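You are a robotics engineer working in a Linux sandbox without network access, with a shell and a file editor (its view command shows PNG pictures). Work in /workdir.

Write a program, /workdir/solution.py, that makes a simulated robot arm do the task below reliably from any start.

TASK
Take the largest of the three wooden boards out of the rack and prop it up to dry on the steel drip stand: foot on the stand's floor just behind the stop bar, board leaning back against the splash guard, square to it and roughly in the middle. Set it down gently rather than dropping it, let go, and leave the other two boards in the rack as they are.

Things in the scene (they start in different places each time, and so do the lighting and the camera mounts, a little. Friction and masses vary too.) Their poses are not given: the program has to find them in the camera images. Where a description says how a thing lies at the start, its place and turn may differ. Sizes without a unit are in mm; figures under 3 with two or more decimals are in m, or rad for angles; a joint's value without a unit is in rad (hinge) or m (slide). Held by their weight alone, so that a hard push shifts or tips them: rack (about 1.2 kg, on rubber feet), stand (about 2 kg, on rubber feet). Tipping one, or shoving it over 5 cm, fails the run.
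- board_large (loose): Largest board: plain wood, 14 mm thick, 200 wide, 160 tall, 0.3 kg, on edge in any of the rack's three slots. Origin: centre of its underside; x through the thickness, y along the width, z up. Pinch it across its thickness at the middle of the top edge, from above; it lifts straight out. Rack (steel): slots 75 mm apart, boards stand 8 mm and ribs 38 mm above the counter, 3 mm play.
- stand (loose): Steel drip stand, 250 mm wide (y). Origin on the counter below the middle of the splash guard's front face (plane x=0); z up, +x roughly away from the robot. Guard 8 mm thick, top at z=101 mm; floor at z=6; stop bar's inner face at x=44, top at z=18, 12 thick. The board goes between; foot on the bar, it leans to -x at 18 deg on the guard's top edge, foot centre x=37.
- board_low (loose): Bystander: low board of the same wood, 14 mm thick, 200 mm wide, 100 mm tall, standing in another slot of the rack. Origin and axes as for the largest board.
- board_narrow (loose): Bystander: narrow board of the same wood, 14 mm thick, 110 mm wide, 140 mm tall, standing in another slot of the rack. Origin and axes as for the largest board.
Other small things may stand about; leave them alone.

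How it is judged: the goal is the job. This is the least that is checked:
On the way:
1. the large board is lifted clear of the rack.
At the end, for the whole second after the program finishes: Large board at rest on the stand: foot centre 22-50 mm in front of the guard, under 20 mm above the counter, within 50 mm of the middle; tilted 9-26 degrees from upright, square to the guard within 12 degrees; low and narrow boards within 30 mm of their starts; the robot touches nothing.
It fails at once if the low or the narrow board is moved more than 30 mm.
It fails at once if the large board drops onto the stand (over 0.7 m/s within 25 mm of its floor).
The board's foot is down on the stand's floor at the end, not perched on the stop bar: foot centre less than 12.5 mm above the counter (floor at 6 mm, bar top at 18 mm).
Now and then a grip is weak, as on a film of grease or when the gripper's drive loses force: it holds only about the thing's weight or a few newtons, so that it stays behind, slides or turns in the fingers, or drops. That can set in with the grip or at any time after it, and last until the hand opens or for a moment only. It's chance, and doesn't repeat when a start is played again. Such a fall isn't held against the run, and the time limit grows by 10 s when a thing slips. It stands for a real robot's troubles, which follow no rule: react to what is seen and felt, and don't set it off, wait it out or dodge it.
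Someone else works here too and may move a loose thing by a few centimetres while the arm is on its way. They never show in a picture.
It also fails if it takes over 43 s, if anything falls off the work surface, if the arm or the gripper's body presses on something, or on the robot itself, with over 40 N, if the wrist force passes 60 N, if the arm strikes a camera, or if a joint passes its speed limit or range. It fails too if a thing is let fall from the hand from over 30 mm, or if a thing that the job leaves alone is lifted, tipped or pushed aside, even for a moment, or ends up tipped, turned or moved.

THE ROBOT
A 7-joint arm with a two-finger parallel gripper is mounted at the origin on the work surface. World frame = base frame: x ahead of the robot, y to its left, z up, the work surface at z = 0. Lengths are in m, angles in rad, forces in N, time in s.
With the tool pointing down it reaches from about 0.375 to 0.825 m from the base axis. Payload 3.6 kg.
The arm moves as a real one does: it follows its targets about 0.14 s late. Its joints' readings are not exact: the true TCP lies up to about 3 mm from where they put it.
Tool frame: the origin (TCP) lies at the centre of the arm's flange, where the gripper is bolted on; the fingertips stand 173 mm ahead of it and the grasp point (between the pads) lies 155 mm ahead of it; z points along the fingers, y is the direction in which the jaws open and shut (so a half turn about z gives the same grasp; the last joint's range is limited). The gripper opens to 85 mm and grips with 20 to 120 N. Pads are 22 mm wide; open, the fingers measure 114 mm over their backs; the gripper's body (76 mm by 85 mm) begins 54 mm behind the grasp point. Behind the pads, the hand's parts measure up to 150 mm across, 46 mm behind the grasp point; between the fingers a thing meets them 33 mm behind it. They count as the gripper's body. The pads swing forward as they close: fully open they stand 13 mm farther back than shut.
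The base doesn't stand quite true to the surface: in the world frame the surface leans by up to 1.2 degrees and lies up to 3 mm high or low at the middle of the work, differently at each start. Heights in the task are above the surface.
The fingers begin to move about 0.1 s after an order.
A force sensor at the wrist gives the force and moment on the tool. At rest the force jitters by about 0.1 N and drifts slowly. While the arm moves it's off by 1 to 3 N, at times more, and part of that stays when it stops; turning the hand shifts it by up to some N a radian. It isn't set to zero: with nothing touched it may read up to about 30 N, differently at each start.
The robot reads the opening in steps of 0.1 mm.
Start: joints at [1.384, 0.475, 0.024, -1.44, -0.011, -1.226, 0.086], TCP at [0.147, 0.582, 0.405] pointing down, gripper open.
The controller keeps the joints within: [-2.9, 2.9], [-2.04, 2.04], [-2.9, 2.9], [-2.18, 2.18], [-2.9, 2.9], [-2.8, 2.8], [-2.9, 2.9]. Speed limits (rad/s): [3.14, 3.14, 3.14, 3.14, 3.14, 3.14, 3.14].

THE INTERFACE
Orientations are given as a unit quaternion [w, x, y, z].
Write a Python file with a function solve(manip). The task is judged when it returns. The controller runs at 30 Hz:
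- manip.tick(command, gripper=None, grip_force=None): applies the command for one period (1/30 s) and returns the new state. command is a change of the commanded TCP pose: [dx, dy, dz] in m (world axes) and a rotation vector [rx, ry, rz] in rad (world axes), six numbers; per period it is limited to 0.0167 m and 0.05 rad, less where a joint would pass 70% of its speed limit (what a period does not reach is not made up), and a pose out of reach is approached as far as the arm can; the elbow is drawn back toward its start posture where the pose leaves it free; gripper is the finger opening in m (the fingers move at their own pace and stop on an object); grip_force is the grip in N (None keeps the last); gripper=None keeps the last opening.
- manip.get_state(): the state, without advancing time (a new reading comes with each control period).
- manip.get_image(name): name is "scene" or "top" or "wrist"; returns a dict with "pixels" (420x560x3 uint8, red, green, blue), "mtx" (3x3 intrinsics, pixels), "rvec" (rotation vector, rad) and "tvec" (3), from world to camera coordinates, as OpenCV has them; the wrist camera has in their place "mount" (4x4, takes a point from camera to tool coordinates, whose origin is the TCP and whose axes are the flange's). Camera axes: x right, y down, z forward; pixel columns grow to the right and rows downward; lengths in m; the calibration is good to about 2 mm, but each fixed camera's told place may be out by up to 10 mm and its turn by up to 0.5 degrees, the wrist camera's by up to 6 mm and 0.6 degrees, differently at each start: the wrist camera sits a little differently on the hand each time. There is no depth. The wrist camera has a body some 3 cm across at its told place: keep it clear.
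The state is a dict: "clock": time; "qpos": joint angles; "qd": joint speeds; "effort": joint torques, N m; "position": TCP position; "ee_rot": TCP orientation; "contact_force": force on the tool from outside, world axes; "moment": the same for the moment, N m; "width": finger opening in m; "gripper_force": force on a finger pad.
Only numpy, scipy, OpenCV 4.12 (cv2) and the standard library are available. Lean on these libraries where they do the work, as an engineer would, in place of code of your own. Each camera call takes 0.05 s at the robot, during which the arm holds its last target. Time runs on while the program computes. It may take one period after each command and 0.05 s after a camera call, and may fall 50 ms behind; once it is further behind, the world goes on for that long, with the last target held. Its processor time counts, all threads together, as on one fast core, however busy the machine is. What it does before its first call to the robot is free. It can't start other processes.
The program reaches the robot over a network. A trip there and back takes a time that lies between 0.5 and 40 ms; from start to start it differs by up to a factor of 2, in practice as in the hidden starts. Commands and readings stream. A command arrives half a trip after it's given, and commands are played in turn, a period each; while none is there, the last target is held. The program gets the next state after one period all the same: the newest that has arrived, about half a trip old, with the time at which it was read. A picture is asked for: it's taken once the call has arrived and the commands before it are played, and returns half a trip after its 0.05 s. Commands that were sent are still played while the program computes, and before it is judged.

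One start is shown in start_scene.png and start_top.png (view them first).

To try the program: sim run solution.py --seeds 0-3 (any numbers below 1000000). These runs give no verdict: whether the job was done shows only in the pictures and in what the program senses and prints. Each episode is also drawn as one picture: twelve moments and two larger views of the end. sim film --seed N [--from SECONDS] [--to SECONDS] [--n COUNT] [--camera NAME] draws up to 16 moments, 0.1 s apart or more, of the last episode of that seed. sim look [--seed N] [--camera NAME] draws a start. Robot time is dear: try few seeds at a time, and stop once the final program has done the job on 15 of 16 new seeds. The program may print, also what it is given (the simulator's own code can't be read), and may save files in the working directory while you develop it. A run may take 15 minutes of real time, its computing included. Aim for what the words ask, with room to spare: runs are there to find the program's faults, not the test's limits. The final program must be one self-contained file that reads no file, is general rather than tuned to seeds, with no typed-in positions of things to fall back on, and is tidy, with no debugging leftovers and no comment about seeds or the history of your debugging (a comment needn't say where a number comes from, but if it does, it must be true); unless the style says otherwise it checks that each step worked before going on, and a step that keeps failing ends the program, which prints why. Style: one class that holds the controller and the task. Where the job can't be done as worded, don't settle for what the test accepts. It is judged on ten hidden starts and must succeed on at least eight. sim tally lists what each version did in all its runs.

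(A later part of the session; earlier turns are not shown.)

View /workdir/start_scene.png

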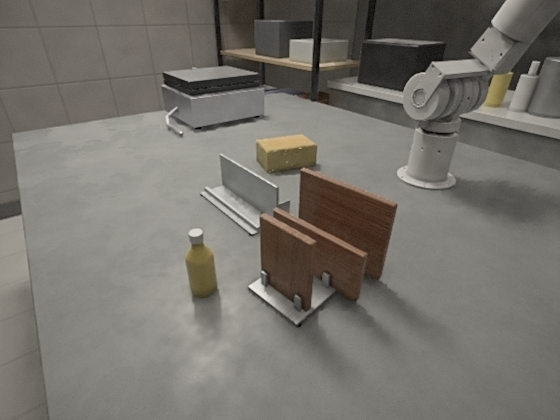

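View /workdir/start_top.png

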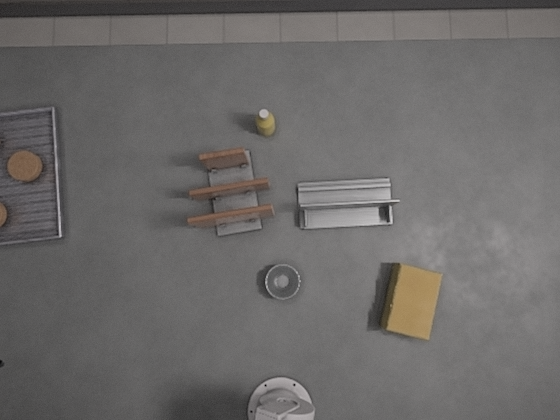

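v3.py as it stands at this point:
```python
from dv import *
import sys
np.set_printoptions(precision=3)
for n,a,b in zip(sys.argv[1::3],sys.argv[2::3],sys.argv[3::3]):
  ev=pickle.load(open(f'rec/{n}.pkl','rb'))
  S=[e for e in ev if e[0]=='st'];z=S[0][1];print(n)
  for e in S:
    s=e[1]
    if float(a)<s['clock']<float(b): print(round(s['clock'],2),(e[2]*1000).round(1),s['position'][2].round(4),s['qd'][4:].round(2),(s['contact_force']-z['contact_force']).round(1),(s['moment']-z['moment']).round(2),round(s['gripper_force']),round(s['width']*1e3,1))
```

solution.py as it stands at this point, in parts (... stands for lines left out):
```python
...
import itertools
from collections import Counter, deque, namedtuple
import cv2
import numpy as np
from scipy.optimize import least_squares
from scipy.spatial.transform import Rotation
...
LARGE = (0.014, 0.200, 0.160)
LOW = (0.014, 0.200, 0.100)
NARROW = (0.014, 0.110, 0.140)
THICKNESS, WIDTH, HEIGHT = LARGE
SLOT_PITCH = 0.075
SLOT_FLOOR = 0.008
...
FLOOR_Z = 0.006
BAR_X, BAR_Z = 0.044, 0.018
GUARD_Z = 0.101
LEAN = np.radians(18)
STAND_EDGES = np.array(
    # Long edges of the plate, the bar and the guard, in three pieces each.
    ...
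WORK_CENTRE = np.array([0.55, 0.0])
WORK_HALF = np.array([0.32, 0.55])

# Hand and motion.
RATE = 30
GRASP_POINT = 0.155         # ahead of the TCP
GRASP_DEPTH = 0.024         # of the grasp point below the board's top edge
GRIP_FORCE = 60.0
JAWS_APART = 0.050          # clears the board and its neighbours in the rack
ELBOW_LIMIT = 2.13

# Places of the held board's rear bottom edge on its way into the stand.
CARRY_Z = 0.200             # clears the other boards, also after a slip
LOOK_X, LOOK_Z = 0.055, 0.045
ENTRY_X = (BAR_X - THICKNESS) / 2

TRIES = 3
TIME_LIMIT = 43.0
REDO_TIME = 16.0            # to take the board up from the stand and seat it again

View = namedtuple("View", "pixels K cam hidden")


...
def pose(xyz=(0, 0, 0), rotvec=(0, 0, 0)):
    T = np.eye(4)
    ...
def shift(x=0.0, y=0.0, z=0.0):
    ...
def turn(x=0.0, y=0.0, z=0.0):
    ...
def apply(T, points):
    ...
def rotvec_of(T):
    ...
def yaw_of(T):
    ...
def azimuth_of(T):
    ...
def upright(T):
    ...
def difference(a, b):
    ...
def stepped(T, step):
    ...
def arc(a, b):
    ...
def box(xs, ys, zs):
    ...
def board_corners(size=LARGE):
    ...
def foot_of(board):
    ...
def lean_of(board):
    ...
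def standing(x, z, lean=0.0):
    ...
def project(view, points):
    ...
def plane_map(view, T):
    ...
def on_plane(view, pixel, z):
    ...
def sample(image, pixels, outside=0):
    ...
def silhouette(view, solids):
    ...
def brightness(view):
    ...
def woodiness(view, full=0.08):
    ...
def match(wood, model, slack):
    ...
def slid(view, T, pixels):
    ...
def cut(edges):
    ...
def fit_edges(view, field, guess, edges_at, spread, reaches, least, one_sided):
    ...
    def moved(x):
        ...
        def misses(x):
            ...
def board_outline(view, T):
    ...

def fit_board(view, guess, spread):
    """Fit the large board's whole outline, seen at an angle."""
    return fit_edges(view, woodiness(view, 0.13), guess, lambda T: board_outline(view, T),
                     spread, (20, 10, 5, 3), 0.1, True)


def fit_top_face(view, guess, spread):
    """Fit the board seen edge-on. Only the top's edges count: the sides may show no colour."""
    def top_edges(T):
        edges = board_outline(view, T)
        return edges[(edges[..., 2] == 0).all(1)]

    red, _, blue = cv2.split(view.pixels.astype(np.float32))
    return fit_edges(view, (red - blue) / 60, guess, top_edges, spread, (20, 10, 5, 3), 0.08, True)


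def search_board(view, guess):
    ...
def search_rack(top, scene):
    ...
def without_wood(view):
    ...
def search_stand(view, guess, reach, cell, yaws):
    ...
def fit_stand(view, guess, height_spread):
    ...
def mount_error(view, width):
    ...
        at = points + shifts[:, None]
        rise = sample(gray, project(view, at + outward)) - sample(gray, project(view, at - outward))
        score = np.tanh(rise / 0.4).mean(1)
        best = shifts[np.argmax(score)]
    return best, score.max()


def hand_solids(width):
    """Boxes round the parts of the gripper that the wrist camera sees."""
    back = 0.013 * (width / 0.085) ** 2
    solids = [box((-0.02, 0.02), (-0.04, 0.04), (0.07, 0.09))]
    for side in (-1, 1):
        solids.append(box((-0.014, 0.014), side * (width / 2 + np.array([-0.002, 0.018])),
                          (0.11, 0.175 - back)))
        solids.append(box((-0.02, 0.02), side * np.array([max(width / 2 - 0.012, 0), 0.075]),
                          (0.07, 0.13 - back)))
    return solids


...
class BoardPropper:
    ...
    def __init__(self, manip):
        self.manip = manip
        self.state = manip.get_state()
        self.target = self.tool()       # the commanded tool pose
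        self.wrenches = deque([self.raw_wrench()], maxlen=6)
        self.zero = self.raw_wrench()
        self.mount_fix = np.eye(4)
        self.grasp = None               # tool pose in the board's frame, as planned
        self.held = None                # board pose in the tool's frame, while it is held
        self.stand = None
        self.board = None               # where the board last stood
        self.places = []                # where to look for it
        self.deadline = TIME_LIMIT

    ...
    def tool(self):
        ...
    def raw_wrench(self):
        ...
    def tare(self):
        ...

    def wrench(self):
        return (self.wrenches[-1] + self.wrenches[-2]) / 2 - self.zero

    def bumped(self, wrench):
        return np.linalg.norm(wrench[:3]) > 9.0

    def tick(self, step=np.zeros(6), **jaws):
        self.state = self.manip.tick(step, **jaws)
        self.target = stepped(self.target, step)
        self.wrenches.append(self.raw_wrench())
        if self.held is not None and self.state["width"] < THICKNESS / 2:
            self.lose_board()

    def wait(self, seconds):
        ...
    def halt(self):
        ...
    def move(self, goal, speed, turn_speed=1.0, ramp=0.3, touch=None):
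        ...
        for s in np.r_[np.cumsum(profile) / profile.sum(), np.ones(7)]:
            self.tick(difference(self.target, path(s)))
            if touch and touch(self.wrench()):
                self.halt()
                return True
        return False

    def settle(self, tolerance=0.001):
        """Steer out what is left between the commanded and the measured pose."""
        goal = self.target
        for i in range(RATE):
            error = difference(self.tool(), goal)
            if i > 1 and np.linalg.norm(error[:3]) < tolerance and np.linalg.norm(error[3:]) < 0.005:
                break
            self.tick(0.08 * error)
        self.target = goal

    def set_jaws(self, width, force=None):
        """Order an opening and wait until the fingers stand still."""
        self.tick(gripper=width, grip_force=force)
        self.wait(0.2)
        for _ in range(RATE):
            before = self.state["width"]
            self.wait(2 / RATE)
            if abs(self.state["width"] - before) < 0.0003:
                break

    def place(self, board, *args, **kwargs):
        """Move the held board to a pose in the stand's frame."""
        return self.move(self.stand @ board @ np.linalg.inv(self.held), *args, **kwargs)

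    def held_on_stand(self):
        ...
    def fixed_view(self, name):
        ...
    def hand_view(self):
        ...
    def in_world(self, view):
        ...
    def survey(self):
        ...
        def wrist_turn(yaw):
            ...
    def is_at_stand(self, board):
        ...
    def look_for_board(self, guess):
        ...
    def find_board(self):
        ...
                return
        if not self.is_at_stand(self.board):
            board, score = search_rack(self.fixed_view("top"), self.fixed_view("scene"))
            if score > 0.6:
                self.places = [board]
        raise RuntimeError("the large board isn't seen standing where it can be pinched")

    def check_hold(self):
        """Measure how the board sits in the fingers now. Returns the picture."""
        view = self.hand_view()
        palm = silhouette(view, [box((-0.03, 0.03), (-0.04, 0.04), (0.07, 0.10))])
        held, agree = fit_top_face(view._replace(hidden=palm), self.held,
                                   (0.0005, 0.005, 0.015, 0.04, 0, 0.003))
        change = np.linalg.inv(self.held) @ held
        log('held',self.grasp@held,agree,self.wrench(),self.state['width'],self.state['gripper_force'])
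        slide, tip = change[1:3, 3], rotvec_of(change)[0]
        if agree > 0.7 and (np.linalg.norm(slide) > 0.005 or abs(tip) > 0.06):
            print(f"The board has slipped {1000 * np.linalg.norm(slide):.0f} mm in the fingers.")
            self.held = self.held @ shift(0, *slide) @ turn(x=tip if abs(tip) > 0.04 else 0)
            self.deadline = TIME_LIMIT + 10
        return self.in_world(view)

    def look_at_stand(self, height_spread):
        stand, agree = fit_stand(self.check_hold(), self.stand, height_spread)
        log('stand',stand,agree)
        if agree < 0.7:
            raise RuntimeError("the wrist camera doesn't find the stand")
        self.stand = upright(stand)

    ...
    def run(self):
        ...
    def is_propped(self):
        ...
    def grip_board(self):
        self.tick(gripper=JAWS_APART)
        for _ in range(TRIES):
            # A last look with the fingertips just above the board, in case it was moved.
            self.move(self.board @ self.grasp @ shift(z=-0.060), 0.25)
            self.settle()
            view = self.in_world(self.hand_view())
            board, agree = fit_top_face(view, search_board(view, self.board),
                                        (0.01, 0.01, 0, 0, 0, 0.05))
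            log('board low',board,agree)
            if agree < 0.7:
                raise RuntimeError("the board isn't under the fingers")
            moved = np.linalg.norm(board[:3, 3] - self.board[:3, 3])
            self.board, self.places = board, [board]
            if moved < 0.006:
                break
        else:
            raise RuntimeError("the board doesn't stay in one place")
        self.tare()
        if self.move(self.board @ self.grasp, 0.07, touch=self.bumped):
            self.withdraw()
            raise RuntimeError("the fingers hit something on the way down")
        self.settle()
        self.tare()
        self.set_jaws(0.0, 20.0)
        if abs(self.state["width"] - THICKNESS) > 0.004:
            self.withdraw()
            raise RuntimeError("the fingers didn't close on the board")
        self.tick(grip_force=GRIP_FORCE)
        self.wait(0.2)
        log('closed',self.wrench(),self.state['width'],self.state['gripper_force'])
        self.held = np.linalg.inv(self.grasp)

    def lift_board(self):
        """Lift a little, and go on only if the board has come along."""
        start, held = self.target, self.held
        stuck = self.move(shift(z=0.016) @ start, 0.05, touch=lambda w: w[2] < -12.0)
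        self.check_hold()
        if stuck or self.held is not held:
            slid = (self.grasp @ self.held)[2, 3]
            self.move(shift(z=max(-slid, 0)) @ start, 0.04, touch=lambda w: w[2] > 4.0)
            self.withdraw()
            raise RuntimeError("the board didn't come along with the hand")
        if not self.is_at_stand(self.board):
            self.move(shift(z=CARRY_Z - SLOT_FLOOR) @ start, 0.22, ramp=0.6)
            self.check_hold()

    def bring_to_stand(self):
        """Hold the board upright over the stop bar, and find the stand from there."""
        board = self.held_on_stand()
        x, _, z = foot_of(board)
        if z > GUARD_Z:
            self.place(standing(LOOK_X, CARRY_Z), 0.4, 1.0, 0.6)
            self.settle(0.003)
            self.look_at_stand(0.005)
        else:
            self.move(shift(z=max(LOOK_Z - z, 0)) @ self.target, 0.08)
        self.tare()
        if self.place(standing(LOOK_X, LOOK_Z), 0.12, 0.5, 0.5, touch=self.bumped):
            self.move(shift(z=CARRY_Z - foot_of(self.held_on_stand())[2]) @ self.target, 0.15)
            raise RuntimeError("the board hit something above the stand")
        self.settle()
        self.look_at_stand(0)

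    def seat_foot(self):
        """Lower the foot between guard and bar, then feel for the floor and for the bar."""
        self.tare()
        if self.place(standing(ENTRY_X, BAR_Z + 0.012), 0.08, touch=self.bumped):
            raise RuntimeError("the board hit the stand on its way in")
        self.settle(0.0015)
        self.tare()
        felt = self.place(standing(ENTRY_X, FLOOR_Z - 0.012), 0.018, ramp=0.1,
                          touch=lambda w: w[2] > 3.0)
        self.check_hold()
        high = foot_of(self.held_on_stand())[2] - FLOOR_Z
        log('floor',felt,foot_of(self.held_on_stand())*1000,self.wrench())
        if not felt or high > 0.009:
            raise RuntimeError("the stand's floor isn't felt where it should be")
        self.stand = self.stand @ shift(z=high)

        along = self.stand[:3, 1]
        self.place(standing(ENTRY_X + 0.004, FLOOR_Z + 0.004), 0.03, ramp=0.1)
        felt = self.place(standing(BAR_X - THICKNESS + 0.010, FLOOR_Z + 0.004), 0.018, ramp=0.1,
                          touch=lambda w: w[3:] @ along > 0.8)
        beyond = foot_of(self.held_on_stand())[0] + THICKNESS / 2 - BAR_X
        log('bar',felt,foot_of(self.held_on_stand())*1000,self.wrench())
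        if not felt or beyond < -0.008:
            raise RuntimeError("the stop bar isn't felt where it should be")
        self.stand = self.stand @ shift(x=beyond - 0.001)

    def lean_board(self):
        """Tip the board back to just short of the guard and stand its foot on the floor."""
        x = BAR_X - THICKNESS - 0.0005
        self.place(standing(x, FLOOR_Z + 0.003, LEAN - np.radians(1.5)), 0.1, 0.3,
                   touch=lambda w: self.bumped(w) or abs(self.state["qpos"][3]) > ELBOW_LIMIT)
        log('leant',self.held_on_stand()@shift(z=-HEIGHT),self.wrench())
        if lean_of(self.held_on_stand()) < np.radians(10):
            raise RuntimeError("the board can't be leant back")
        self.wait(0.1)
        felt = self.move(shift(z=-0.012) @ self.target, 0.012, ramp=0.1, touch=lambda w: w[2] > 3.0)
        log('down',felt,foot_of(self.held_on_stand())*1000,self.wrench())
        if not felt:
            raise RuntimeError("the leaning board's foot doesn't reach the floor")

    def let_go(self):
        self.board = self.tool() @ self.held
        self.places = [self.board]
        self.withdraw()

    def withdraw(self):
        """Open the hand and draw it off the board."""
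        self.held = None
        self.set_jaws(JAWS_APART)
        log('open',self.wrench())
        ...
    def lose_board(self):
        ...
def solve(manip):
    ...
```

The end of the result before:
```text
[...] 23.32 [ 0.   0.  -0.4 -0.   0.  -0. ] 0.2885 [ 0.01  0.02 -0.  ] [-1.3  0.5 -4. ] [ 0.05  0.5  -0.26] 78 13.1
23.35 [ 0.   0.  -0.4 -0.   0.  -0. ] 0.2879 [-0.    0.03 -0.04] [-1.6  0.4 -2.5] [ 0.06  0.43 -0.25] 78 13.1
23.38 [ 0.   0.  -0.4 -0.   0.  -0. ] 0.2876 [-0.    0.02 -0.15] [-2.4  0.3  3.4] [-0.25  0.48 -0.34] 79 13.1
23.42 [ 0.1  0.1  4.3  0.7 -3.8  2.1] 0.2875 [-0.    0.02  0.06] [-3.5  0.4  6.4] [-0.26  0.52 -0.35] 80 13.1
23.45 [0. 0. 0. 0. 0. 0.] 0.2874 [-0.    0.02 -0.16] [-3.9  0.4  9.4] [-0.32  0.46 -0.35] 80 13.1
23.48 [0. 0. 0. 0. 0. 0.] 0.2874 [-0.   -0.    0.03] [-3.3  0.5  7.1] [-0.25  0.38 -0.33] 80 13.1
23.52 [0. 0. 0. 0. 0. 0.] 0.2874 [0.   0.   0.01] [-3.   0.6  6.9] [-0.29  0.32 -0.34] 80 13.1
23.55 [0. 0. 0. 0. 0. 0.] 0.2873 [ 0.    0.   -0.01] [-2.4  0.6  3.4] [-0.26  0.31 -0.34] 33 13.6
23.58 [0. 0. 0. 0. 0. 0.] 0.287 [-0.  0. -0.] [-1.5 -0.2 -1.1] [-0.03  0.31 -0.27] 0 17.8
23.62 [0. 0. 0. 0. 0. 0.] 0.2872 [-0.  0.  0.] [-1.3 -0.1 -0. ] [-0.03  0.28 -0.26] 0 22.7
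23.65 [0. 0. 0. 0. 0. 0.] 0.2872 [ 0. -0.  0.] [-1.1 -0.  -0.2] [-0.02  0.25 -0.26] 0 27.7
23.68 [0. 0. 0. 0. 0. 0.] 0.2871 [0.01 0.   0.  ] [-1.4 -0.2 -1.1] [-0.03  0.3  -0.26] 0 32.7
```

```bash
cd /workdir; python3 - <<'E'
s=open('part1.py').read()
s=s.replace("GRIP_FORCE = 60.0","GRIP_FORCE = 45.0")
s=s.replace("ELBOW_LIMIT = 2.13","ELBOW_LIMIT = 2.13\nGIVE = 0.00025              # sideways step per period and N m on the held board")
s=s.replace('''def fit_top_face(view, guess, spread):''','''def fit_top_face(view, guess, spread, reaches=(20, 10, 5, 3)):''')
s=s.replace("top_edges, spread, (20, 10, 5, 3), 0.08","top_edges, spread, reaches, 0.08")
open('part1.py','w').write(s)
s=open('part2.py').read()
a=s.index("    def move(");b=s.index("    def settle(")
s=s[:a]+'''    def move(self, goal, speed, turn_speed=1.0, ramp=0.3, touch=None, give=False, pivot=np.eye(4)):
        """Move the tool to `goal`. True if the test `touch` of the wrench stopped it.

        The tool turns about `pivot`, a frame fixed to it. With `give` it yields
        to a sideways load on the held board, which would otherwise rub and chatter.
        """
        swing, back = arc(self.target @ pivot, goal @ pivot), np.linalg.inv(pivot)
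        marks = [swing(s) @ back for s in np.linspace(0, 1, 9)]
        steps = np.array([difference(a, b) for a, b in zip(marks, marks[1:])])
        cruise = max(np.linalg.norm(steps[:, :3], axis=1).sum() / speed,
                     np.linalg.norm(steps[:, 3:], axis=1).sum() / turn_speed)
        profile = np.convolve(np.ones(int(cruise * RATE) + 1),
                              np.hanning(int(ramp * RATE) + 3)[1:-1])
        aside = 0.0
        for s in np.r_[np.cumsum(profile) / profile.sum(), np.ones(7)]:
            if give:
                aside -= GIVE * np.clip(self.wrench()[3:] @ self.target[:3, 0], -1, 1)
            self.tick(difference(self.target, swing(s) @ back @ shift(y=aside)))
            if touch and touch(self.wrench()):
                self.halt()
                return True
        return False

'''+s[b:]
s=s.replace('''        return self.move(self.stand @ board @ np.linalg.inv(self.held), *args, **kwargs)''','''        return self.move(self.stand @ board @ np.linalg.inv(self.held), *args,
                         pivot=self.held @ shift(z=-HEIGHT), **kwargs)''')
a=s.index("    def check_hold(");b=s.index("    def look_at_stand(")
s=s[:a]+'''    def fit_held(self, view, guess, spread):
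        view = view._replace(hidden=silhouette(view, [PALM]))
        held, agree = fit_top_face(view, guess, spread, (4, 3))
        return (held, agree) if agree > 0.95 else fit_top_face(view, guess, spread)

    def check_hold(self, view):
        """Measure how the board sits in the fingers. True if it has slipped."""
        held, agree = self.fit_held(view, self.held, (0, 0.001, 0.015, 0.04, 0, 0))
        change = np.linalg.inv(self.held) @ held
        log('held',change,agree,self.wrench(),self.state['width'],self.state['gripper_force'])
        slide, tip = np.linalg.norm(change[:3, 3]), abs(rotvec_of(change)[0])
        if agree < 0.8 or (slide < 0.005 and tip < 0.05):
            return False
        print(f"The board has slipped in the fingers: {1000 * slide:.0f} mm, "
              f"{np.degrees(tip):.0f} degrees.")
        self.held = held if tip > 0.04 else self.held @ shift(*change[:3, 3])
        self.deadline = TIME_LIMIT + 10
        return True

'''+s[b:]
s=s.replace('''        stand, agree = fit_stand(self.check_hold(), self.stand, height_spread)
''','''        view = self.hand_view()
        self.check_hold(view)
        stand, agree = fit_stand(self.in_world(view), self.stand, height_spread)
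''')
a=s.index("        self.tick(grip_force=GRIP_FORCE)");b=s.index("    def bring_to_stand(")
s=s[:a]+'''        self.tick(grip_force=GRIP_FORCE)
        self.move(self.target, 0.05, ramp=0.1, give=True)
        log('closed',self.wrench(),self.state['width'],self.state['gripper_force'])
        held, agree = self.fit_held(self.hand_view(), np.linalg.inv(self.grasp),
                                    (0.001, 0.005, 0, 0, 0, 0.01))
        log('ref',self.grasp@held,agree)
        if agree < 0.7:
            self.withdraw()
            raise RuntimeError("the board isn't seen between the fingers")
        self.held = held

    def lift_board(self):
        """Lift a little, and go on only if the board has come along."""
        stuck = self.move(shift(z=0.016) @ self.target, 0.05, give=True,
                          touch=lambda w: w[2] < -12.0)
        if self.check_hold(self.hand_view()) or stuck:
            gap = (self.tool() @ self.held)[2, 3] - self.board[2, 3]
            self.move(shift(z=-max(gap, 0)) @ self.target, 0.03, give=True,
                      touch=lambda w: w[2] > 3.0)
            self.withdraw()
            raise RuntimeError("the board didn't come along with the hand")
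        if not self.is_at_stand(self.board):
            self.move(shift(z=CARRY_Z - SLOT_FLOOR - 0.016) @ self.target, 0.22, ramp=0.6,
                      give=True)

'''+s[b:]
a=s.index("    def seat_foot(");b=s.index("    def let_go(")
s=s[:a]+'''    def seat_foot(self):
        """Lower the foot between guard and bar, then feel for the floor and for the bar."""
        self.tare()
        if (self.place(standing(ENTRY_X, BAR_Z + 0.012), 0.08, touch=self.bumped)
                or self.place(standing(ENTRY_X, FLOOR_Z + 0.009), 0.03, ramp=0.1,
                              touch=self.bumped)):
            raise RuntimeError("the board hit the stand on its way in")
        self.tare()
        felt = self.place(standing(ENTRY_X, FLOOR_Z - 0.012), 0.012, ramp=0.1,
                          touch=lambda w: w[2] > 3.0)
        self.check_hold(self.hand_view())
        high = foot_of(self.held_on_stand())[2] - FLOOR_Z
        log('floor',felt,foot_of(self.held_on_stand())*1000,self.wrench())
        if not felt or high > 0.009:
            raise RuntimeError("the stand's floor isn't felt where it should be")
        self.stand = self.stand @ shift(z=high)

        along, z = self.stand[:3, 1], FLOOR_Z + FOOT_GAP
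        self.place(standing(ENTRY_X + 0.004, z), 0.03, ramp=0.1)
        felt = self.place(standing(BAR_X - THICKNESS + 0.010, z), 0.016, ramp=0.1,
                          touch=lambda w: w[3:] @ along > 0.7)
        log('bar',felt,foot_of(self.held_on_stand())*1000,self.wrench())
        if felt:
            self.move(shift(*-0.008 * self.stand[:3, 0]) @ self.target, 0.01, ramp=0.1,
                      touch=lambda w: w[3:] @ along < 0.3)
        beyond = foot_of(self.held_on_stand())[0] + THICKNESS / 2 - BAR_X
        log('bar',felt,foot_of(self.held_on_stand())*1000,self.wrench())
        if not felt or beyond < -0.008:
            raise RuntimeError("the stop bar isn't felt where it should be")
        self.stand = self.stand @ shift(x=beyond)

    def lean_board(self):
        """Tip the board back to just short of the guard and stand its foot on the floor."""
        leaning = standing(BAR_X - THICKNESS - 0.001, FLOOR_Z + FOOT_GAP, LEAN - np.radians(2.5))
        self.place(leaning, 0.1, 0.25, ramp=0.5,
                   touch=lambda w: self.bumped(w) or abs(self.state["qpos"][3]) > ELBOW_LIMIT)
        log('leant',self.held_on_stand()@shift(z=-HEIGHT),self.wrench())
        if lean_of(self.held_on_stand()) < np.radians(10):
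            raise RuntimeError("the board can't be leant back")
        felt = self.move(shift(z=-0.014) @ self.target, 0.010, ramp=0.1, touch=lambda w: w[2] > 3.0)
        log('down',felt,foot_of(self.held_on_stand())*1000,self.wrench())
        if not felt:
            raise RuntimeError("the leaning board's foot doesn't reach the floor")

'''+s[b:]
s=s.replace('''def hand_solids(width):''','''PALM = box((-0.03, 0.03), (-0.04, 0.04), (0.07, 0.10))


def hand_solids(width):''')
open('part2.py','w').write(s)
s=open('part1.py').read()
s=s.replace("ENTRY_X = (BAR_X - THICKNESS) / 2\n","ENTRY_X = (BAR_X - THICKNESS) / 2\nFOOT_GAP = 0.005            # above the floor, while it moves to the bar and is leant back\n")
open('part1.py','w').write(s)
s=open('rec.py').read()
s=s.replace("        _pk.dump","        qd=np.array([e[1]['qd'] for e in _L['ev'] if e[0]=='st']);j=np.abs(np.diff(qd,2,axis=0)).max(1);print('chatter %.2f at %.1f'%(j.max(),[e[1]['clock'] for e in _L['ev'] if e[0]=='st'][j.argmax()]))\n        _pk.dump")
open('rec.py','w').write(s)
E
cat part1.py part2.py > dev.py; cp dev.py solution.py; cat rec.py >> dev.py; sim run dev.py --seeds 3-6
```

```text
seed 3: ran (26.7 s, 0.56 s of it while the program computed)
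  peaks (forces smoothed over 0.04 s; joint_speed as a share of its limit): {'wrist_N': 8.35, 'joint_speed': 0.42}; upsets: ['stand was moved 25 mm at 1.6 s']
  printed:
    0.1 survey [-0.19  0.19 -2.  ] 0.7984291 [ 397.1 -219.   168. ][ 0.   0.  22.8] 0.9005 [434.1 248.5   0. ][  0.   0. -12.] 0.6049
    4.1 board [ 395.2 -213.9  158.7][ 0.   0.  21.6] 1
    5.3 board low [ 396.5 -212.9  158.7][ 0.   0.  21.8] 1
    7.8 closed [ 0.11  0.54  7.3   0.31 -0.12 -0.  ] 0.0135 47.46
    7.9 ref [0.1 0.3 0. ][0.  0.  0.2] 1
    8.8 held [-0.  -0.  -0.2][ 0.1  0.  -0. ] 1 [ 0.09 -0.12 -3.76 -0.01 -0.02 -0.01] 0.0135 45.95
    12.7 held [-0.  -0.2 -0.1][ 0.6  0.  -0. ] 1 [ 0.49 -0.17 -3.73 -0.   -0.01 -0.  ] 0.0135 45.88
    12.7 stand [421.  277.5  -6.9][  0.1  -0.3 -11.4] 0.9697
    15.1 held [-0.  -0.1 -0. ][-0. -0.  0.] 1 [-0.24 -0.01 -0.04 -0.01 -0.    0.  ] 0.0135 45.79
    15.1 stand [421.8 278.2  -6.9][  0.2  -0.5 -11.4] 0.9189
    18.0 held [-0.  -0.1 -0.2][ 0.3 -0.  -0. ] 1 [-0.35 -1.08  6.94  0.32  0.04  0.04] 0.0135 47.02
    18.0 floor True [22.32  0.22  6.96] [-0.35 -1.08  6.94  0.32  0.04  0.04]
    19.8 bar True [38.32 -0.99 10.22] [-2.85 -0.28  0.7   0.07  0.93  0.08]
    19.9 bar True [37.89  1.01 10.15] [-0.19  0.02  0.24  0.01  0.04 -0.  ]
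    21.8 leant [34.3  1.6 13. ][  0.1 -15.5   0.1] [ 0.18 -0.08  0.53  0.08  0.39  0.  ]
    22.5 down True [36.22  0.27  7.66] [-0.75 -1.06  6.41  0.15  0.12 -0.02]
    23.0 open [-0.01 -0.26  3.65  0.03  0.19  0.  ]
    25.3 on stand [38.6 -3.   8.9][ -0.3 -18.9   0.1] 1
    The board is propped up on the stand.
    rec cba1d qmax [1.38 0.48 0.26 2.   0.22 1.37 2.43]
    chatter 0.36 at 19.5
seed 4: ran (34.52 s, 0.32 s of it while the program computed)
  peaks (forces smoothed over 0.04 s; joint_speed as a share of its limit): {'wrist_N': 10.88, 'joint_speed': 0.34}
  printed:
    0.1 survey [0.44 0.37 5.75] 0.68136233 [522.6 353.  168. ][ 0.   0.  -3.4] 0.9148 [ 476.5 -143.9    0. ][  0.   0. -12.] 0.6319
    2.9 board [527.  353.5 165. ][ 0.   0.  -3.3] 1
    4.3 board low [527.2 356.3 165. ][ 0.  0. -3.] 1
    6.7 closed [-0.01  0.19  2.04  0.05  0.02 -0.04] 0.01377 23.28
    6.8 ref [-0.1 -0.3  0. ][0.  0.  0.3] 1
    7.8 held [ -0.   -0.  -15.9][-0.7  0.   0. ] 1 [-0.47 -0.04 -1.69 -0.02  0.14  0.  ] 0.01363 22.67
    The board has slipped in the fingers: 16 mm, 1 degrees.
    8.8 open [ 0.02  0.04 -0.31 -0.01  0.   -0.  ]
    Trying again: the board didn't come along with the hand
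    10.9 board [527.1 356.2 166.4][ 0.   0.  -2.5] 1
    12.3 board low [527.6 354.4 166.4][ 0.   0.  -2.7] 1
    14.9 closed [0.25 0.15 2.1  0.05 0.03 0.03] 0.0135 46.86
    15.0 ref [-0.2  1.   0. ][0.  0.  0.3] 1
    16.0 held [-0.   0.3 -0.4][0. 0. 0.] 1 [-0.24 -0.37 -3.8  -0.    0.01 -0.01] 0.0135 45.92
    20.0 held [-0.   0.3 -1.4][0.9 0.  0. ] 1 [-0.34  0.26 -3.69  0.01  0.01 -0.02] 0.0135 45.97
    20.0 stand [ 480.2 -152.6    2.4][ -0.1   1.3 -10.6] 0.989
    22.2 held [-0.   0.4 -1.1][ 0.4 -0.   0. ] 1 [ 0.38 -0.05 -0.02 -0.01 -0.    0.  ] 0.0135 45.96
    22.2 stand [ 480.9 -152.7    2.4][  0.1   1.6 -10.6] 0.8644
    25.6 held [-0.   0.6 -1.1][ 0.2 -0.  -0. ] 1 [-2.07  1.09 12.35  0.24  0.71 -0.  ] 0.0135 47.81
    25.6 floor True [22.47 -0.54  3.66] [-2.07  1.09 12.35  0.24  0.71 -0.  ]
    27.3 bar True [39.35 -0.44 10.28] [-3.14  0.79  0.96  0.2   0.93  0.14]
    27.8 bar True [38.56 -0.75  8.95] [-0.39 -0.17  0.03  0.03  0.04  0.02]
    29.6 leant [35.9 -0.5 12.6][ -0.  -15.5  -0. ] [-0.42 -0.19 -0.53  0.09  0.4  -0.04]
    30.4 down True [36.91 -0.57  7.92] [-1.19  1.33  6.15 -0.17  0.25 -0.03]
    30.9 open [-0.27  0.29  3.13  0.07  0.17 -0.03]
    33.2 on stand [35.8 -3.6  5.3][ -1.  -17.2   0.4] 1
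    The board is propped up on the stand.
    rec 71672 qmax [1.39 0.64 0.13 2.04 0.1  1.46 1.69]
    chatter 0.66 at 14.4
seed 5: ran (29.07 s, 0.42 s of it while the program computed)
  peaks (forces smoothed over 0.04 s; joint_speed as a share of its limit): {'wrist_N': 6.56, 'joint_speed': 0.39}
  printed:
    0.1 survey [3.06 1.38 3.5 ] 0.8028801 [ 547.2 -356.6  168. ][  0.    0.  -24.1] 0.8674 [630.1 217.7   0. ][  0.   0. -15.] 0.5578
    4.5 board [ 548.  -357.   156.2][  0.    0.  -22.4] 1
    5.8 board low [ 549.7 -355.4  156.2][  0.    0.  -22.2] 1
    8.9 closed [ 0.02 -0.28 -0.02 -0.03  0.01 -0.03] 0.0135 47.31
    9.0 ref [-0.  -0.5  0. ][ 0.  0. -0.] 1
    10.0 held [-0.  -0.1 -0.3][0.4 0.  0. ] 1 [ 0.09  0.22 -3.37  0.02 -0.    0.  ] 0.0135 46.75
    14.2 held [ 0. -0. -1.][ 0.7 -0.   0. ] 1 [-0.18 -0.17 -3.21  0.01  0.02 -0.  ] 0.0135 46.84
    14.2 stand [630.2 222.4   0.4][ -0.    0.  -15.3] 0.9604
    16.6 held [ 0.  -0.  -0.5][0. 0. 0.] 1 [ 0.09 -0.01 -0.12  0.01 -0.02  0.01] 0.0135 46.84
    16.6 stand [630.1 221.8   0.4][  0.2   0.5 -15.3] 0.9385
    19.9 held [ 0.  -0.1  0. ][-0.2 -0.   0. ] 1 [-0.5  -0.1   5.01  0.1   0.18 -0.  ] 0.0135 47.52
    19.9 floor True [22.24 -0.03  4.83] [-0.5  -0.1   5.01  0.1   0.18 -0.  ]
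    21.7 bar True [38.65 -0.68 11.  ] [-3.74  0.62  1.26  0.17  1.04 -0.1 ]
    22.1 bar True [37.94 -0.94  9.54] [-0.12  0.08  0.04  0.05  0.07 -0.02]
    23.9 leant [36.  -0.1 13.4][ -0.  -15.5   0. ] [-1.04 -0.05 -0.08  0.02  0.45 -0.24]
    24.8 down True [36.71  0.35  8.2 ] [-2.84  0.02  7.74 -0.15  0.49 -0.28]
    25.3 open [-0.9   0.03  3.36 -0.03  0.23 -0.24]
    27.8 on stand [37.2 -0.   6.4][  0.1 -17.6  -0. ] 1
    The board is propped up on the stand.
    rec cc23f qmax [1.38 0.75 0.22 1.58 0.18 1.61 1.69]
    chatter 0.37 at 12.0
seed 6: ran (26.41 s, 0.45 s of it while the program computed)
  peaks (forces smoothed over 0.04 s; joint_speed as a share of its limit): {'wrist_N': 9.7, 'joint_speed': 0.4}
  printed:
    0.1 survey [-1.    2.19 -3.  ] 0.7897112 [423.6 194.2 168. ][ 0.  0. 15.] 0.9131 [ 556.6 -223.9    0. ][ 0.  0. -6.] 0.4933
    2.8 board [423.5 195.1 169.9][ 0.   0.  13.8] 1
    4.3 board low [424.1 196.1 169.9][ 0.   0.  13.8] 1
    6.7 closed [-0.5   0.21  7.27  0.02  0.21 -0.  ] 0.0135 47.32
    6.8 ref [-0.3  0.1  0. ][0.  0.  0.1] 1
    7.8 held [-0.   0.1 -0.2][-0. -0.  0.] 1 [ 0.05  0.21 -3.28  0.01  0.01  0.01] 0.0135 45.89
    11.7 held [-0.  -0.1 -0.1][0. 0. 0.] 1 [ 0.4  -0.03 -3.8   0.01  0.09 -0.17] 0.0135 45.95
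    11.7 stand [ 556.  -227.5    0.1][-0.1  1.3 -5.1] 1
    14.0 held [-0.  -0.  -0.6][0.3 0.  0. ] 1 [ 0.02 -0.25 -0.02 -0.02 -0.03  0.  ] 0.0135 45.95
    14.0 stand [ 556.2 -224.5    0.1][ 0.2  1.9 -5.3] 0.8769
    17.3 held [-0.   0.  -0.8][ 0.4 -0.   0. ] 1 [-1.03  1.25  8.39 -0.17  0.33 -0.04] 0.0135 47.16
    17.3 floor True [22.57 -0.2   3.66] [-1.03  1.25  8.39 -0.17  0.33 -0.04]
    19.1 bar True [39.48 -0.2  10.44] [-3.3   1.04  0.96  0.19  0.93 -0.02]
    19.5 bar True [38.02 -3.52  8.72] [ 0.17  0.06  0.21 -0.01 -0.03 -0.  ]
    21.3 leant [36.   0.1 12.7][  0.  -15.5  -0. ] [ 0.3   0.23  0.29 -0.09  0.3   0.11]
    22.1 down True [36.8  -0.28  7.84] [-0.78  0.95  5.74 -0.37  0.14  0.11]
    22.6 open [-0.28  0.35  3.86 -0.12  0.09  0.11]
    25.1 on stand [35.7 -3.2  7.3][ -0.2 -16.3  -0.1] 1
    The board is propped up on the stand.
    rec 32e39 qmax [1.39 0.65 0.14 1.92 0.12 1.51 1.9 ]
    chatter 0.28 at 2.0
seed 3 drawn, picture: /workdir/pics/film_29_3.png
seed 4 drawn, picture: /workdir/pics/film_29_4.png
seed 5 drawn, picture: /workdir/pics/film_29_5.png
seed 6 drawn, picture: /workdir/pics/film_29_6.png
4 run
```

View /workdir/pics/film_29_4.png

```bash
cd /workdir; python3 v3.py 71672 5.7 7.9 | awk 'NR%2==0'
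```

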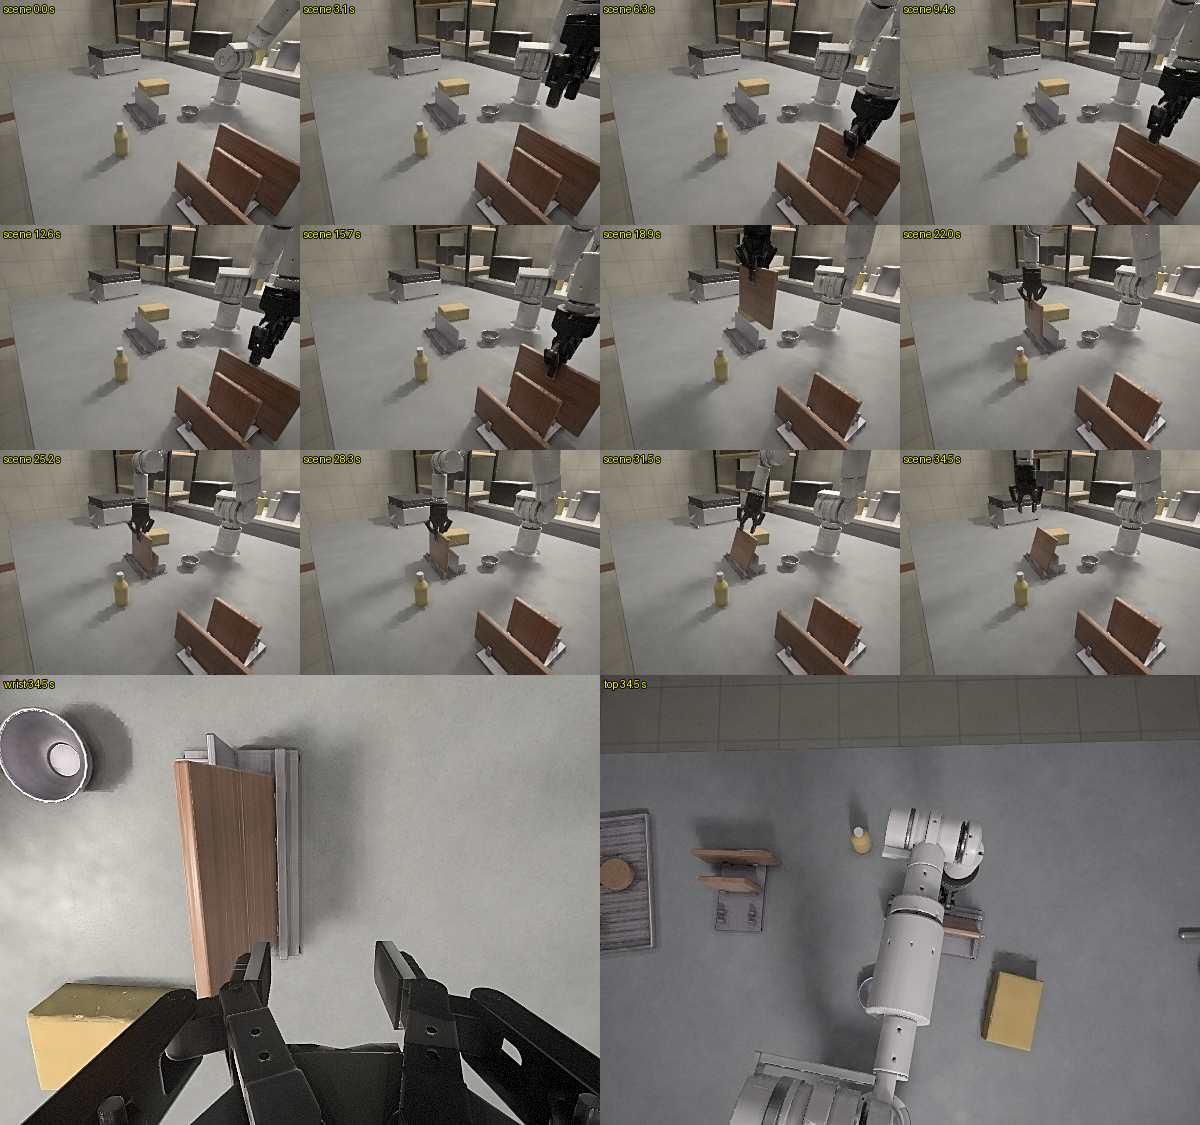

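```text
5.71 [ 0.  0.  0. -0.  0.  0.] 0.2957 [-0.  0.  0.] [ 0.6 -0.1 -0.2] [-0.01 -0.    0.01] 0 50.0
5.78 [-0. -0.  0.  0. -0. -0.] 0.2957 [-0.  0.  0.] [ 0.4 -0.3 -0. ] [-0.01 -0.    0.02] 0 50.0
5.84 [0. 0. 0. 0. 0. 0.] 0.2956 [-0.  0.  0.] [ 0.6 -0.  -0.2] [-0.02 -0.    0.02] 0 50.0
5.91 [0. 0. 0. 0. 0. 0.] 0.2956 [-0.  0.  0.] [ 0.4 -0.2 -0.3] [-0.01  0.    0.01] 0 50.0
5.97 [0. 0. 0. 0. 0. 0.] 0.2956 [-0.  0.  0.] [ 0.7 -0.2 -0.4] [-0.02 -0.    0.01] 0 41.7
6.04 [0. 0. 0. 0. 0. 0.] 0.2956 [-0.  0.  0.] [ 0.7 -0.  -0.4] [-0.01 -0.01  0.02] 0 31.7
6.11 [0. 0. 0. 0. 0. 0.] 0.2955 [-0. -0.  0.] [ 0.5 -0.2 -0.4] [-0.02 -0.    0.02] 0 21.7
6.17 [0. 0. 0. 0. 0. 0.] 0.2956 [-0.02  0.05 -0.12] [1.2 0.7 1. ] [0.02 0.17 0.03] 26 13.8
6.24 [0. 0. 0. 0. 0. 0.] 0.2956 [-0. -0.  0.] [ 0.5 -0.2  1.2] [0.02 0.1  0.02] 26 13.8
6.31 [0. 0. 0. 0. 0. 0.] 0.2956 [-0.   -0.   -0.01] [ 0.5 -0.8  2.3] [-0.11  0.11  0.02] 26 13.8
6.38 [-0.  0.  0. -0.  0. -0.] 0.2956 [-0.    0.    0.01] [-0.3 -1.   3. ] [-0.15  0.22 -0.01] 47 13.5
6.44 [-0.  0.  0. -0.  0. -0.] 0.2956 [ 0.   -0.   -0.02] [ 0.  -0.8  2.6] [-0.11  0.2  -0.01] 43 13.5
6.51 [-0.  0.  0. -0.  0. -0.] 0.2955 [ 0.  0. -0.] [ 0.5 -0.5  2. ] [-0.05  0.14 -0.01] 24 13.8
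6.58 [-0.  0.  0. -0.  0. -0.] 0.2954 [-0.  0. -0.] [0.7 0.  1.7] [ 0.    0.04 -0.02] 23 13.8
6.64 [-0.  0.  0. -0.  0. -0.] 0.2953 [ 0.  0. -0.] [0.6 0.1 1.8] [ 0.03  0.01 -0.02] 23 13.8
6.79 [0. 0. 0. 0. 0. 0.] 0.2952 [-0.  0. -0.] [0.4 0.1 1.8] [ 0.06  0.05 -0.02] 23 13.8
6.86 [-0.   0.   0.1  0.   0.   0. ] 0.2951 [-0.  0.  0.] [0.4 0.3 1.8] [ 0.09  0.07 -0.02] 23 13.8
6.92 [-0.   0.   0.5  0.   0.   0. ] 0.2951 [-0.   -0.    0.01] [0.6 0.4 1.7] [ 0.1   0.08 -0.02] 23 13.8
6.99 [-0.   0.   1.1  0.   0.   0. ] 0.2951 [-0.    0.   -0.01] [0.5 0.4 1.8] [ 0.11  0.09 -0.02] 23 13.8
7.06 [-0.   0.   1.5  0.   0.   0. ] 0.2951 [-0. -0.  0.] [0.5 0.5 1.8] [ 0.11  0.09 -0.02] 23 13.8
7.12 [-0.   0.   1.6  0.   0.   0. ] 0.2951 [-0.   -0.06 -0.01] [ 1.9  0.9 -0.9] [ 0.18 -0.1  -0.01] 23 13.8
7.19 [ 0.  -0.   1.5  0.   0.   0. ] 0.296 [-0.01 -0.08  0.15] [ 1.2 -0.5 -2.6] [-0.   -0.23  0.01] 23 13.8
7.26 [ 0.1 -0.   1.1  0.   0.   0. ] 0.299 [ 0.   -0.11 -0.  ] [ 1.1 -0.  -2. ] [-0.02 -0.17 -0.03] 23 13.8
7.33 [ 0.  -0.   0.5  0.   0.   0. ] 0.3028 [ 0.   -0.12  0.  ] [ 1.4 -0.1 -1.7] [-0.01  0.01 -0.  ] 23 13.8
7.39 [-0.   0.   0.1  0.   0.   0. ] 0.3062 [ 0.   -0.09 -0.02] [ 0.7 -0.5 -1.9] [-0.03 -0.01 -0.01] 22 13.8
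7.46 [ 0. -0.  0.  0.  0.  0.] 0.3087 [ 0.   -0.05  0.01] [ 0.6  0.1 -1.4] [-0.02  0.02 -0.01] 20 13.8
7.53 [-0.  0.  0.  0.  0.  0.] 0.3101 [-0.01 -0.03  0.  ] [ 0.7 -0.4 -1.5] [-0.02  0.02 -0.  ] 19 13.8
7.59 [-0.  0.  0.  0.  0.  0.] 0.3107 [-0. -0. -0.] [-0.2 -0.7 -1.7] [-0.05  0.12  0.02] 19 13.8
7.66 [-0.  0.  0.  0.  0.  0.] 0.3109 [0. 0. 0.] [ 0.1 -0.1 -1.6] [-0.03  0.14  0.02] 21 13.8
7.82 [-0.  0.  0. -0.  0.  0.] 0.3112 [-0. -0.  0.] [ 0.5 -0.3 -2. ] [-0.03  0.13  0.03] 23 13.6
7.88 [-0.  0.  0. -0.  0.  0.] 0.3113 [-0.  0.  0.] [ 0.7 -0.3 -2.2] [-0.01  0.13  0.02] 23 13.6
```

```bash
cd /workdir; python3 - <<'E'
s=open('part1.py').read()
s=s.replace("GRIP_FORCE = 45.0","GRIP_FORCE, FULL_FORCE = 45.0, 120.0")
open('part1.py','w').write(s)
s=open('part2.py').read()
s=s.replace('''    def tick(self, step=np.zeros(6), **jaws):
        self.state = self.manip.tick(step, **jaws)
''','''    def grip_is_weak(self):
        return self.state["gripper_force"] < 0.7 * self.squeeze

    def tick(self, step=np.zeros(6), width=None):
        if self.held is not None:
            # Squeeze as hard as the gripper can for as long as the pads' force is down.
            self.squeeze = FULL_FORCE if self.grip_is_weak() else GRIP_FORCE
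        self.state = self.manip.tick(step, gripper=width, grip_force=self.squeeze)
''')
s=s.replace('''    def set_jaws(self, width, force=None):
        """Order an opening and wait until the fingers stand still."""
        self.tick(gripper=width, grip_force=force)
''','''    def set_jaws(self, width):
        """Order an opening and wait until the fingers stand still."""
        self.squeeze = LIGHT_FORCE
        self.tick(width=width)
''')
s=s.replace("self.tick(gripper=JAWS_APART)","self.tick(width=JAWS_APART)")
s=s.replace("        self.mount_fix = np.eye(4)\n","        self.squeeze = LIGHT_FORCE      # the commanded grip force\n        self.mount_fix = np.eye(4)\n")
a=s.index("        self.set_jaws(0.0, 20.0)");b=s.index("        log('closed'")
s=s[:a]+'''        self.pinch()

    def pinch(self):
        """Close lightly, then squeeze; open and close again if the squeeze stays weak."""
        for _ in range(TRIES):
            self.set_jaws(0.0)
            if abs(self.state["width"] - THICKNESS) > 0.004:
                self.withdraw()
                raise RuntimeError("the fingers didn't close on the board")
            self.squeeze = GRIP_FORCE
            self.move(self.target, 0.05, ramp=0.1, give=True)
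            if not self.grip_is_weak():
                break
            print("The grip is weak; gripping again.")
            self.set_jaws(JAWS_APART)
        else:
            self.withdraw()
            raise RuntimeError("the grip stays weak")
'''+s[b:]
s=s.replace("if self.check_hold(self.hand_view()) or stuck:","if self.check_hold(self.hand_view()) or self.grip_is_weak() or stuck:")
s=s.replace("the board didn't come along with the hand","the board doesn't come along firmly with the hand")
s=s.replace('''        if self.held is not None and self.state["width"] < THICKNESS / 2:''','''        if self.squeeze==FULL_FORCE and not getattr(self,'_w',0): log('WEAK',self.state['gripper_force'])
        self._w=self.squeeze==FULL_FORCE
        if self.held is not None and self.state["width"] < THICKNESS / 2:''')
open('part2.py','w').write(s)
E
sed -i 's/^GRIP_FORCE, FULL_FORCE = 45.0, 120.0/LIGHT_FORCE, GRIP_FORCE, FULL_FORCE = 20.0, 45.0, 120.0/' part1.py
cat part1.py part2.py > dev.py; cp dev.py solution.py; cat rec.py >> dev.py; sim run dev.py --seeds 20-27 > o1.txt; grep -vE "held \[|closed|ref |open |bar True|down True|drawn" o1.txt
```

```text
seed 20: ran (28.62 s, 0.57 s of it while the program computed)
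  peaks (forces smoothed over 0.04 s; joint_speed as a share of its limit): {'wrist_N': 8.58, 'joint_speed': 0.36}; upsets: ['stand was moved 26 mm at 2.1 s']
  printed:
    0.1 survey [-0.56  0.37 -1.25] 0.81994885 [ 422.  -343.5  168. ][ 0.   0.  -0.3] 0.8817 [525.7 171.9   0. ][ 0.  0. 18.] 0.57
    4.4 board [ 415.3 -333.   168.2][0.  0.  0.2] 1
    5.7 board low [ 415.1 -332.3  168.2][0.  0.  0.2] 1
    13.4 stand [507.2 190.7  -4.6][-0.1 -0.2 17.3] 0.9776
    16.3 stand [506.6 188.4  -4.6][-0.4  0.1 17.1] 0.925
    19.6 floor True [23.08  0.38  4.85] [-1.91  0.37 10.76 -0.21  0.46 -0.01]
    23.6 leant [37.   0.3 13.8][ -0.  -15.6   0. ] [-0.31 -0.19 -0.45 -0.08  0.41 -0.02]
    27.3 on stand [36.7 -4.6  8.9][ -1.5 -17.5   0.3] 1
    The board is propped up on the stand.
    rec acbae qmax [1.38 0.55 0.23 1.97 0.09 1.45 2.23]
    chatter 0.34 at 21.0
seed 21: ran (18.75 s, 0.55 s of it while the program computed)
  peaks (forces smoothed over 0.04 s; joint_speed as a share of its limit): {'wrist_N': 6.25, 'joint_speed': 0.29}
  printed:
    0.1 survey [ 1.19  0.19 -0.94] 0.8396773 [416.5 327.8 168. ][ 0.   0.  -7.9] 0.8948 [ 470.8 -168.2    0. ][  0.   0. -15.] 0.5501
    2.7 board [410.1 314.7 165.3][ 0.   0.  -5.6] 1
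    4.0 board low [408.6 315.3 165.3][ 0.   0.  -5.7] 1
    11.5 stand [ 516.8 -188.1  -37.5][  0.    0.4 -12.9] 0.9077
    14.1 stand [ 526.2 -182.7  -37.5][ -0.8   0.4 -12.8] 0.6957
    Trying again: the wrist camera doesn't find the stand
    15.7 stand [ 526.5 -182.5  -37.5][ -0.6   0.3 -12.8] 0.6957
    Trying again: the wrist camera doesn't find the stand
    17.3 stand [ 526.3 -182.5  -37.5][ -0.7   0.3 -12.8] 0.6571
    Stopped: the wrist camera doesn't find the stand
    rec 76f52 qmax [1.39 0.61 0.19 1.81 0.07 1.39 1.63]
    chatter 0.32 at 1.6
seed 22: ran (27.16 s, 0.33 s of it while the program computed)
  peaks (forces smoothed over 0.04 s; joint_speed as a share of its limit): {'wrist_N': 11.27, 'joint_speed': 0.42}
  printed:
    0.1 survey [-3.    0.81  2.62] 0.80684835 [ 472.  -216.5  168. ][  0.    0.  -14.4] 0.9078 [571.7 302.1   0. ][ 0.  0. 12.] 0.601
    3.9 board [ 476.3 -213.7  165. ][  0.    0.  -13.1] 1
    5.3 board low [ 476.2 -214.1  165. ][  0.    0.  -13.1] 1
    12.8 stand [573.2 308.6  -7.6][-0.5  1.5 12.2] 0.9661
    15.1 stand [573.8 308.9  -7.6][-0.   0.7 12. ] 0.8625
    18.3 floor True [22.49 -0.47  5.41] [-1.53 -0.5  10.11  0.14  0.62  0.03]
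    22.3 leant [35.8 -0.4 12.5][  0.  -15.5  -0.1] [ 0.22  0.03 -0.1  -0.19  0.52 -0.09]
    25.8 on stand [36.8  0.4 12.4][ -0.3 -16.8   0.7] 1
    The board is propped up on the stand.
    rec 3de1d qmax [1.39 0.74 0.26 1.79 0.15 1.59 1.74]
    chatter 0.26 at 25.5
seed 23: ran (25.79 s, 0.38 s of it while the program computed)
  peaks (forces smoothed over 0.04 s; joint_speed as a share of its limit): {'wrist_N': 10.62, 'joint_speed': 0.33}; upsets: ['stand was moved 27 mm at 12.4 s']
  printed:
    0.1 survey [-2.    0.44 -4.19] 0.8131874 [544.9 252.3 168. ][0.  0.  0.8] 0.9214 [ 448.8 -236.1    0. ][ 0.  0. -9.] 0.6462
    2.9 board [542.7 255.8 165. ][0.  0.  1.8] 1
    4.2 board low [541.3 256.6 165. ][0. 0. 2.] 1
    11.6 stand [ 448.6 -233.6    1.4][-0.5  0.1 -9.5] 0.9449
    13.8 stand [ 468.6 -216.     1.4][-1.3 -0.2 -9.6] 0.9275
    16.9 floor True [22.08 -0.23  6.  ] [-0.62  0.63 10.99  0.41  0.15 -0.  ]
    20.9 leant [35.7 -0.2 12.6][ -0.  -15.5  -0. ] [ 0.05 -0.13  1.18  0.16  0.52  0.  ]
    24.5 on stand [39.8 -3.3 10.5][ -0.9 -18.2   0. ] 1
    The board is propped up on the stand.
    rec 6d21b qmax [1.38 0.58 0.13 2.   0.15 1.42 1.91]
    chatter 0.35 at 6.9
seed 24: ran (28.22 s, 0.54 s of it while the program computed)
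  peaks (forces smoothed over 0.04 s; joint_speed as a share of its limit): {'wrist_N': 7.74, 'joint_speed': 0.34}; upsets: ['stand was moved 35 mm at 2.2 s']
  printed:
    0.1 survey [ 3.56 -4.38  3.44] 0.7759633 [ 551.9 -275.7  168. ][ 0.   0.  15.9] 0.9309 [592.  249.6   0. ][  0.   0. -15.] 0.6285
    4.4 board [ 554.2 -289.4  160. ][ 0.   0.  15.2] 1
    6.0 board low [ 555.7 -288.6  160. ][ 0.   0.  15.2] 1
    13.5 stand [562.2 225.3   1.8][  0.7  -0.3 -13.8] 0.9352
    15.8 stand [562.6 224.6   1.8][  1.3  -0.2 -14. ] 0.9538
    19.0 floor True [22.34 -0.08  4.97] [-0.7  -1.26  8.42  0.29  0.05  0.05]
    23.1 leant [35.6  0.1 12.7][ -0.  -15.5   0. ] [ 0.1   0.13 -0.06  0.08  0.3  -0.  ]
    26.9 on stand [34.1  0.2 10. ][  0.9 -16.2   0.2] 1
    The board is propped up on the stand.
    rec 3a726 qmax [1.38 0.64 0.17 1.75 0.17 1.56 2.25]
    chatter 0.34 at 3.5
seed 25: stopped at 43.00 s: out of time (43.0 s, 0.54 s of it while the program computed)
  peaks (forces smoothed over 0.04 s; joint_speed as a share of its limit): {'wrist_N': 9.63, 'joint_speed': 0.37}
  printed:
    0.1 survey [-3.38 -3.62  0.37] 0.8345356 [629.  259.8 168. ][0.  0.  7.5] 0.9264 [ 576.7 -360.3    0. ][0. 0. 9.] 0.5664
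    3.2 board [639.7 263.  159.5][0.  0.  9.9] 1
    4.8 board low [640.9 264.8 159.5][ 0.  0. 10.] 1
    12.7 stand [ 578.5 -366.7   -6.8][-0.2 -0.9 10.5] 0.7938
    15.0 stand [ 584.  -365.8   -6.8][-0.2 -1.  10.4] 0.7391
    17.9 floor True [22.28 -0.78  8.1 ] [-0.71  1.26  8.65  0.34  0.32  0.  ]
    21.9 leant [36.1 -0.1 12.5][  0.  -15.5  -0. ] [ 0.2  -0.09 -0.16 -0.02  0.32  0.07]
    25.6 on stand [32.4 -2.2 17.1][  1.  -15.1  -0.6] 1
    27.2 board low [ 573.2 -370.9  167. ][  2.2 -14.9  10.4] 1
    33.5 stand [ 582.5 -368.2   -4.7][-0.3 -0.1 10.3] 0.7206
    Trying again: the board hit the stand on its way in
    38.1 stand [ 584.6 -365.6   -4.7][-0.2 -0.3 10.4] 0.8261
    Trying again: the board hit the stand on its way in
    42.3 stand [ 580.4 -366.3   -4.7][-0.3  1.9 10.9] 0.8125
    rec 47cf5 qmax [1.39 0.8  0.16 1.49 0.15 1.63 2.41]
    chatter 0.47 at 2.2
seed 26: ran (26.42 s, 0.37 s of it while the program computed)
  peaks (forces smoothed over 0.04 s; joint_speed as a share of its limit): {'wrist_N': 11.97, 'joint_speed': 0.38}
  printed:
    0.1 survey [-5.44 -1.19 -0.75] 0.836193 [518.4 202.4 168. ][  0.    0.  -14.7] 0.904 [ 535.4 -285.2    0. ][  0.   0. -12.] 0.5615
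    2.9 board [526.6 200.  161.5][  0.    0.  -14.7] 1
    4.4 board low [527.4 199.6 161.5][  0.    0.  -14.8] 1
    11.7 stand [ 545.6 -295.5   -1.1][ -0.3   0.4 -11.4] 1
    14.0 stand [ 546.7 -291.6   -1.1][ -0.1   0.7 -11.6] 0.7808
    17.4 floor True [22.66 -0.55  2.97] [-1.55  1.32 10.5   0.45  0.52 -0.  ]
    21.4 leant [36.1 -0.8 12.4][ -0.  -15.5  -0.1] [ 0.25 -0.27  0.46  0.08  0.38  0.  ]
    25.1 on stand [35.4 -2.1  1.8][ -1.3 -17.7   0.6] 1
    The board is propped up on the stand.
    rec 4f51b qmax [1.39 0.68 0.11 1.74 0.1  1.52 1.9 ]
    chatter 0.48 at 7.2
seed 27: ran (27.13 s, 0.69 s of it while the program computed)
  peaks (forces smoothed over 0.04 s; joint_speed as a share of its limit): {'wrist_N': 7.66, 'joint_speed': 0.33}; upsets: ['stand was moved 32 mm at 2.1 s']
  printed:
    0.1 survey [-0.44  3.44  2.62] 0.8051737 [ 534.7 -137.1  168. ][  0.    0.  -17.9] 0.9128 [547.1 173.6   0. ][ 0.  0. -9.] 0.5694
    4.0 board [ 526.3 -133.1  163.2][  0.    0.  -18.7] 1
    5.3 board low [ 525.9 -131.3  163.2][  0.    0.  -18.7] 1
    12.3 stand [516.  200.1   2.3][ 0.5 -0.5 -9.7] 0.9407
    14.6 stand [514.3 199.7   2.3][ 0.4 -0.5 -9.9] 0.8642
    18.1 floor True [21.96 -0.6   2.27] [-0.35  1.12 10.54  0.09  0.11 -0.  ]
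    22.1 leant [35.8 -0.4 12.9][  0.  -15.5  -0. ] [ 0.39 -0.03  0.61  0.06  0.33 -0.02]
    25.8 on stand [40.2 -0.5 10.8][  0.8 -19.   -0.1] 1
    The board is propped up on the stand.
    rec 47a90 qmax [1.38 0.55 0.21 1.92 0.16 1.46 1.51]
    chatter 0.32 at 10.8
8 run
```

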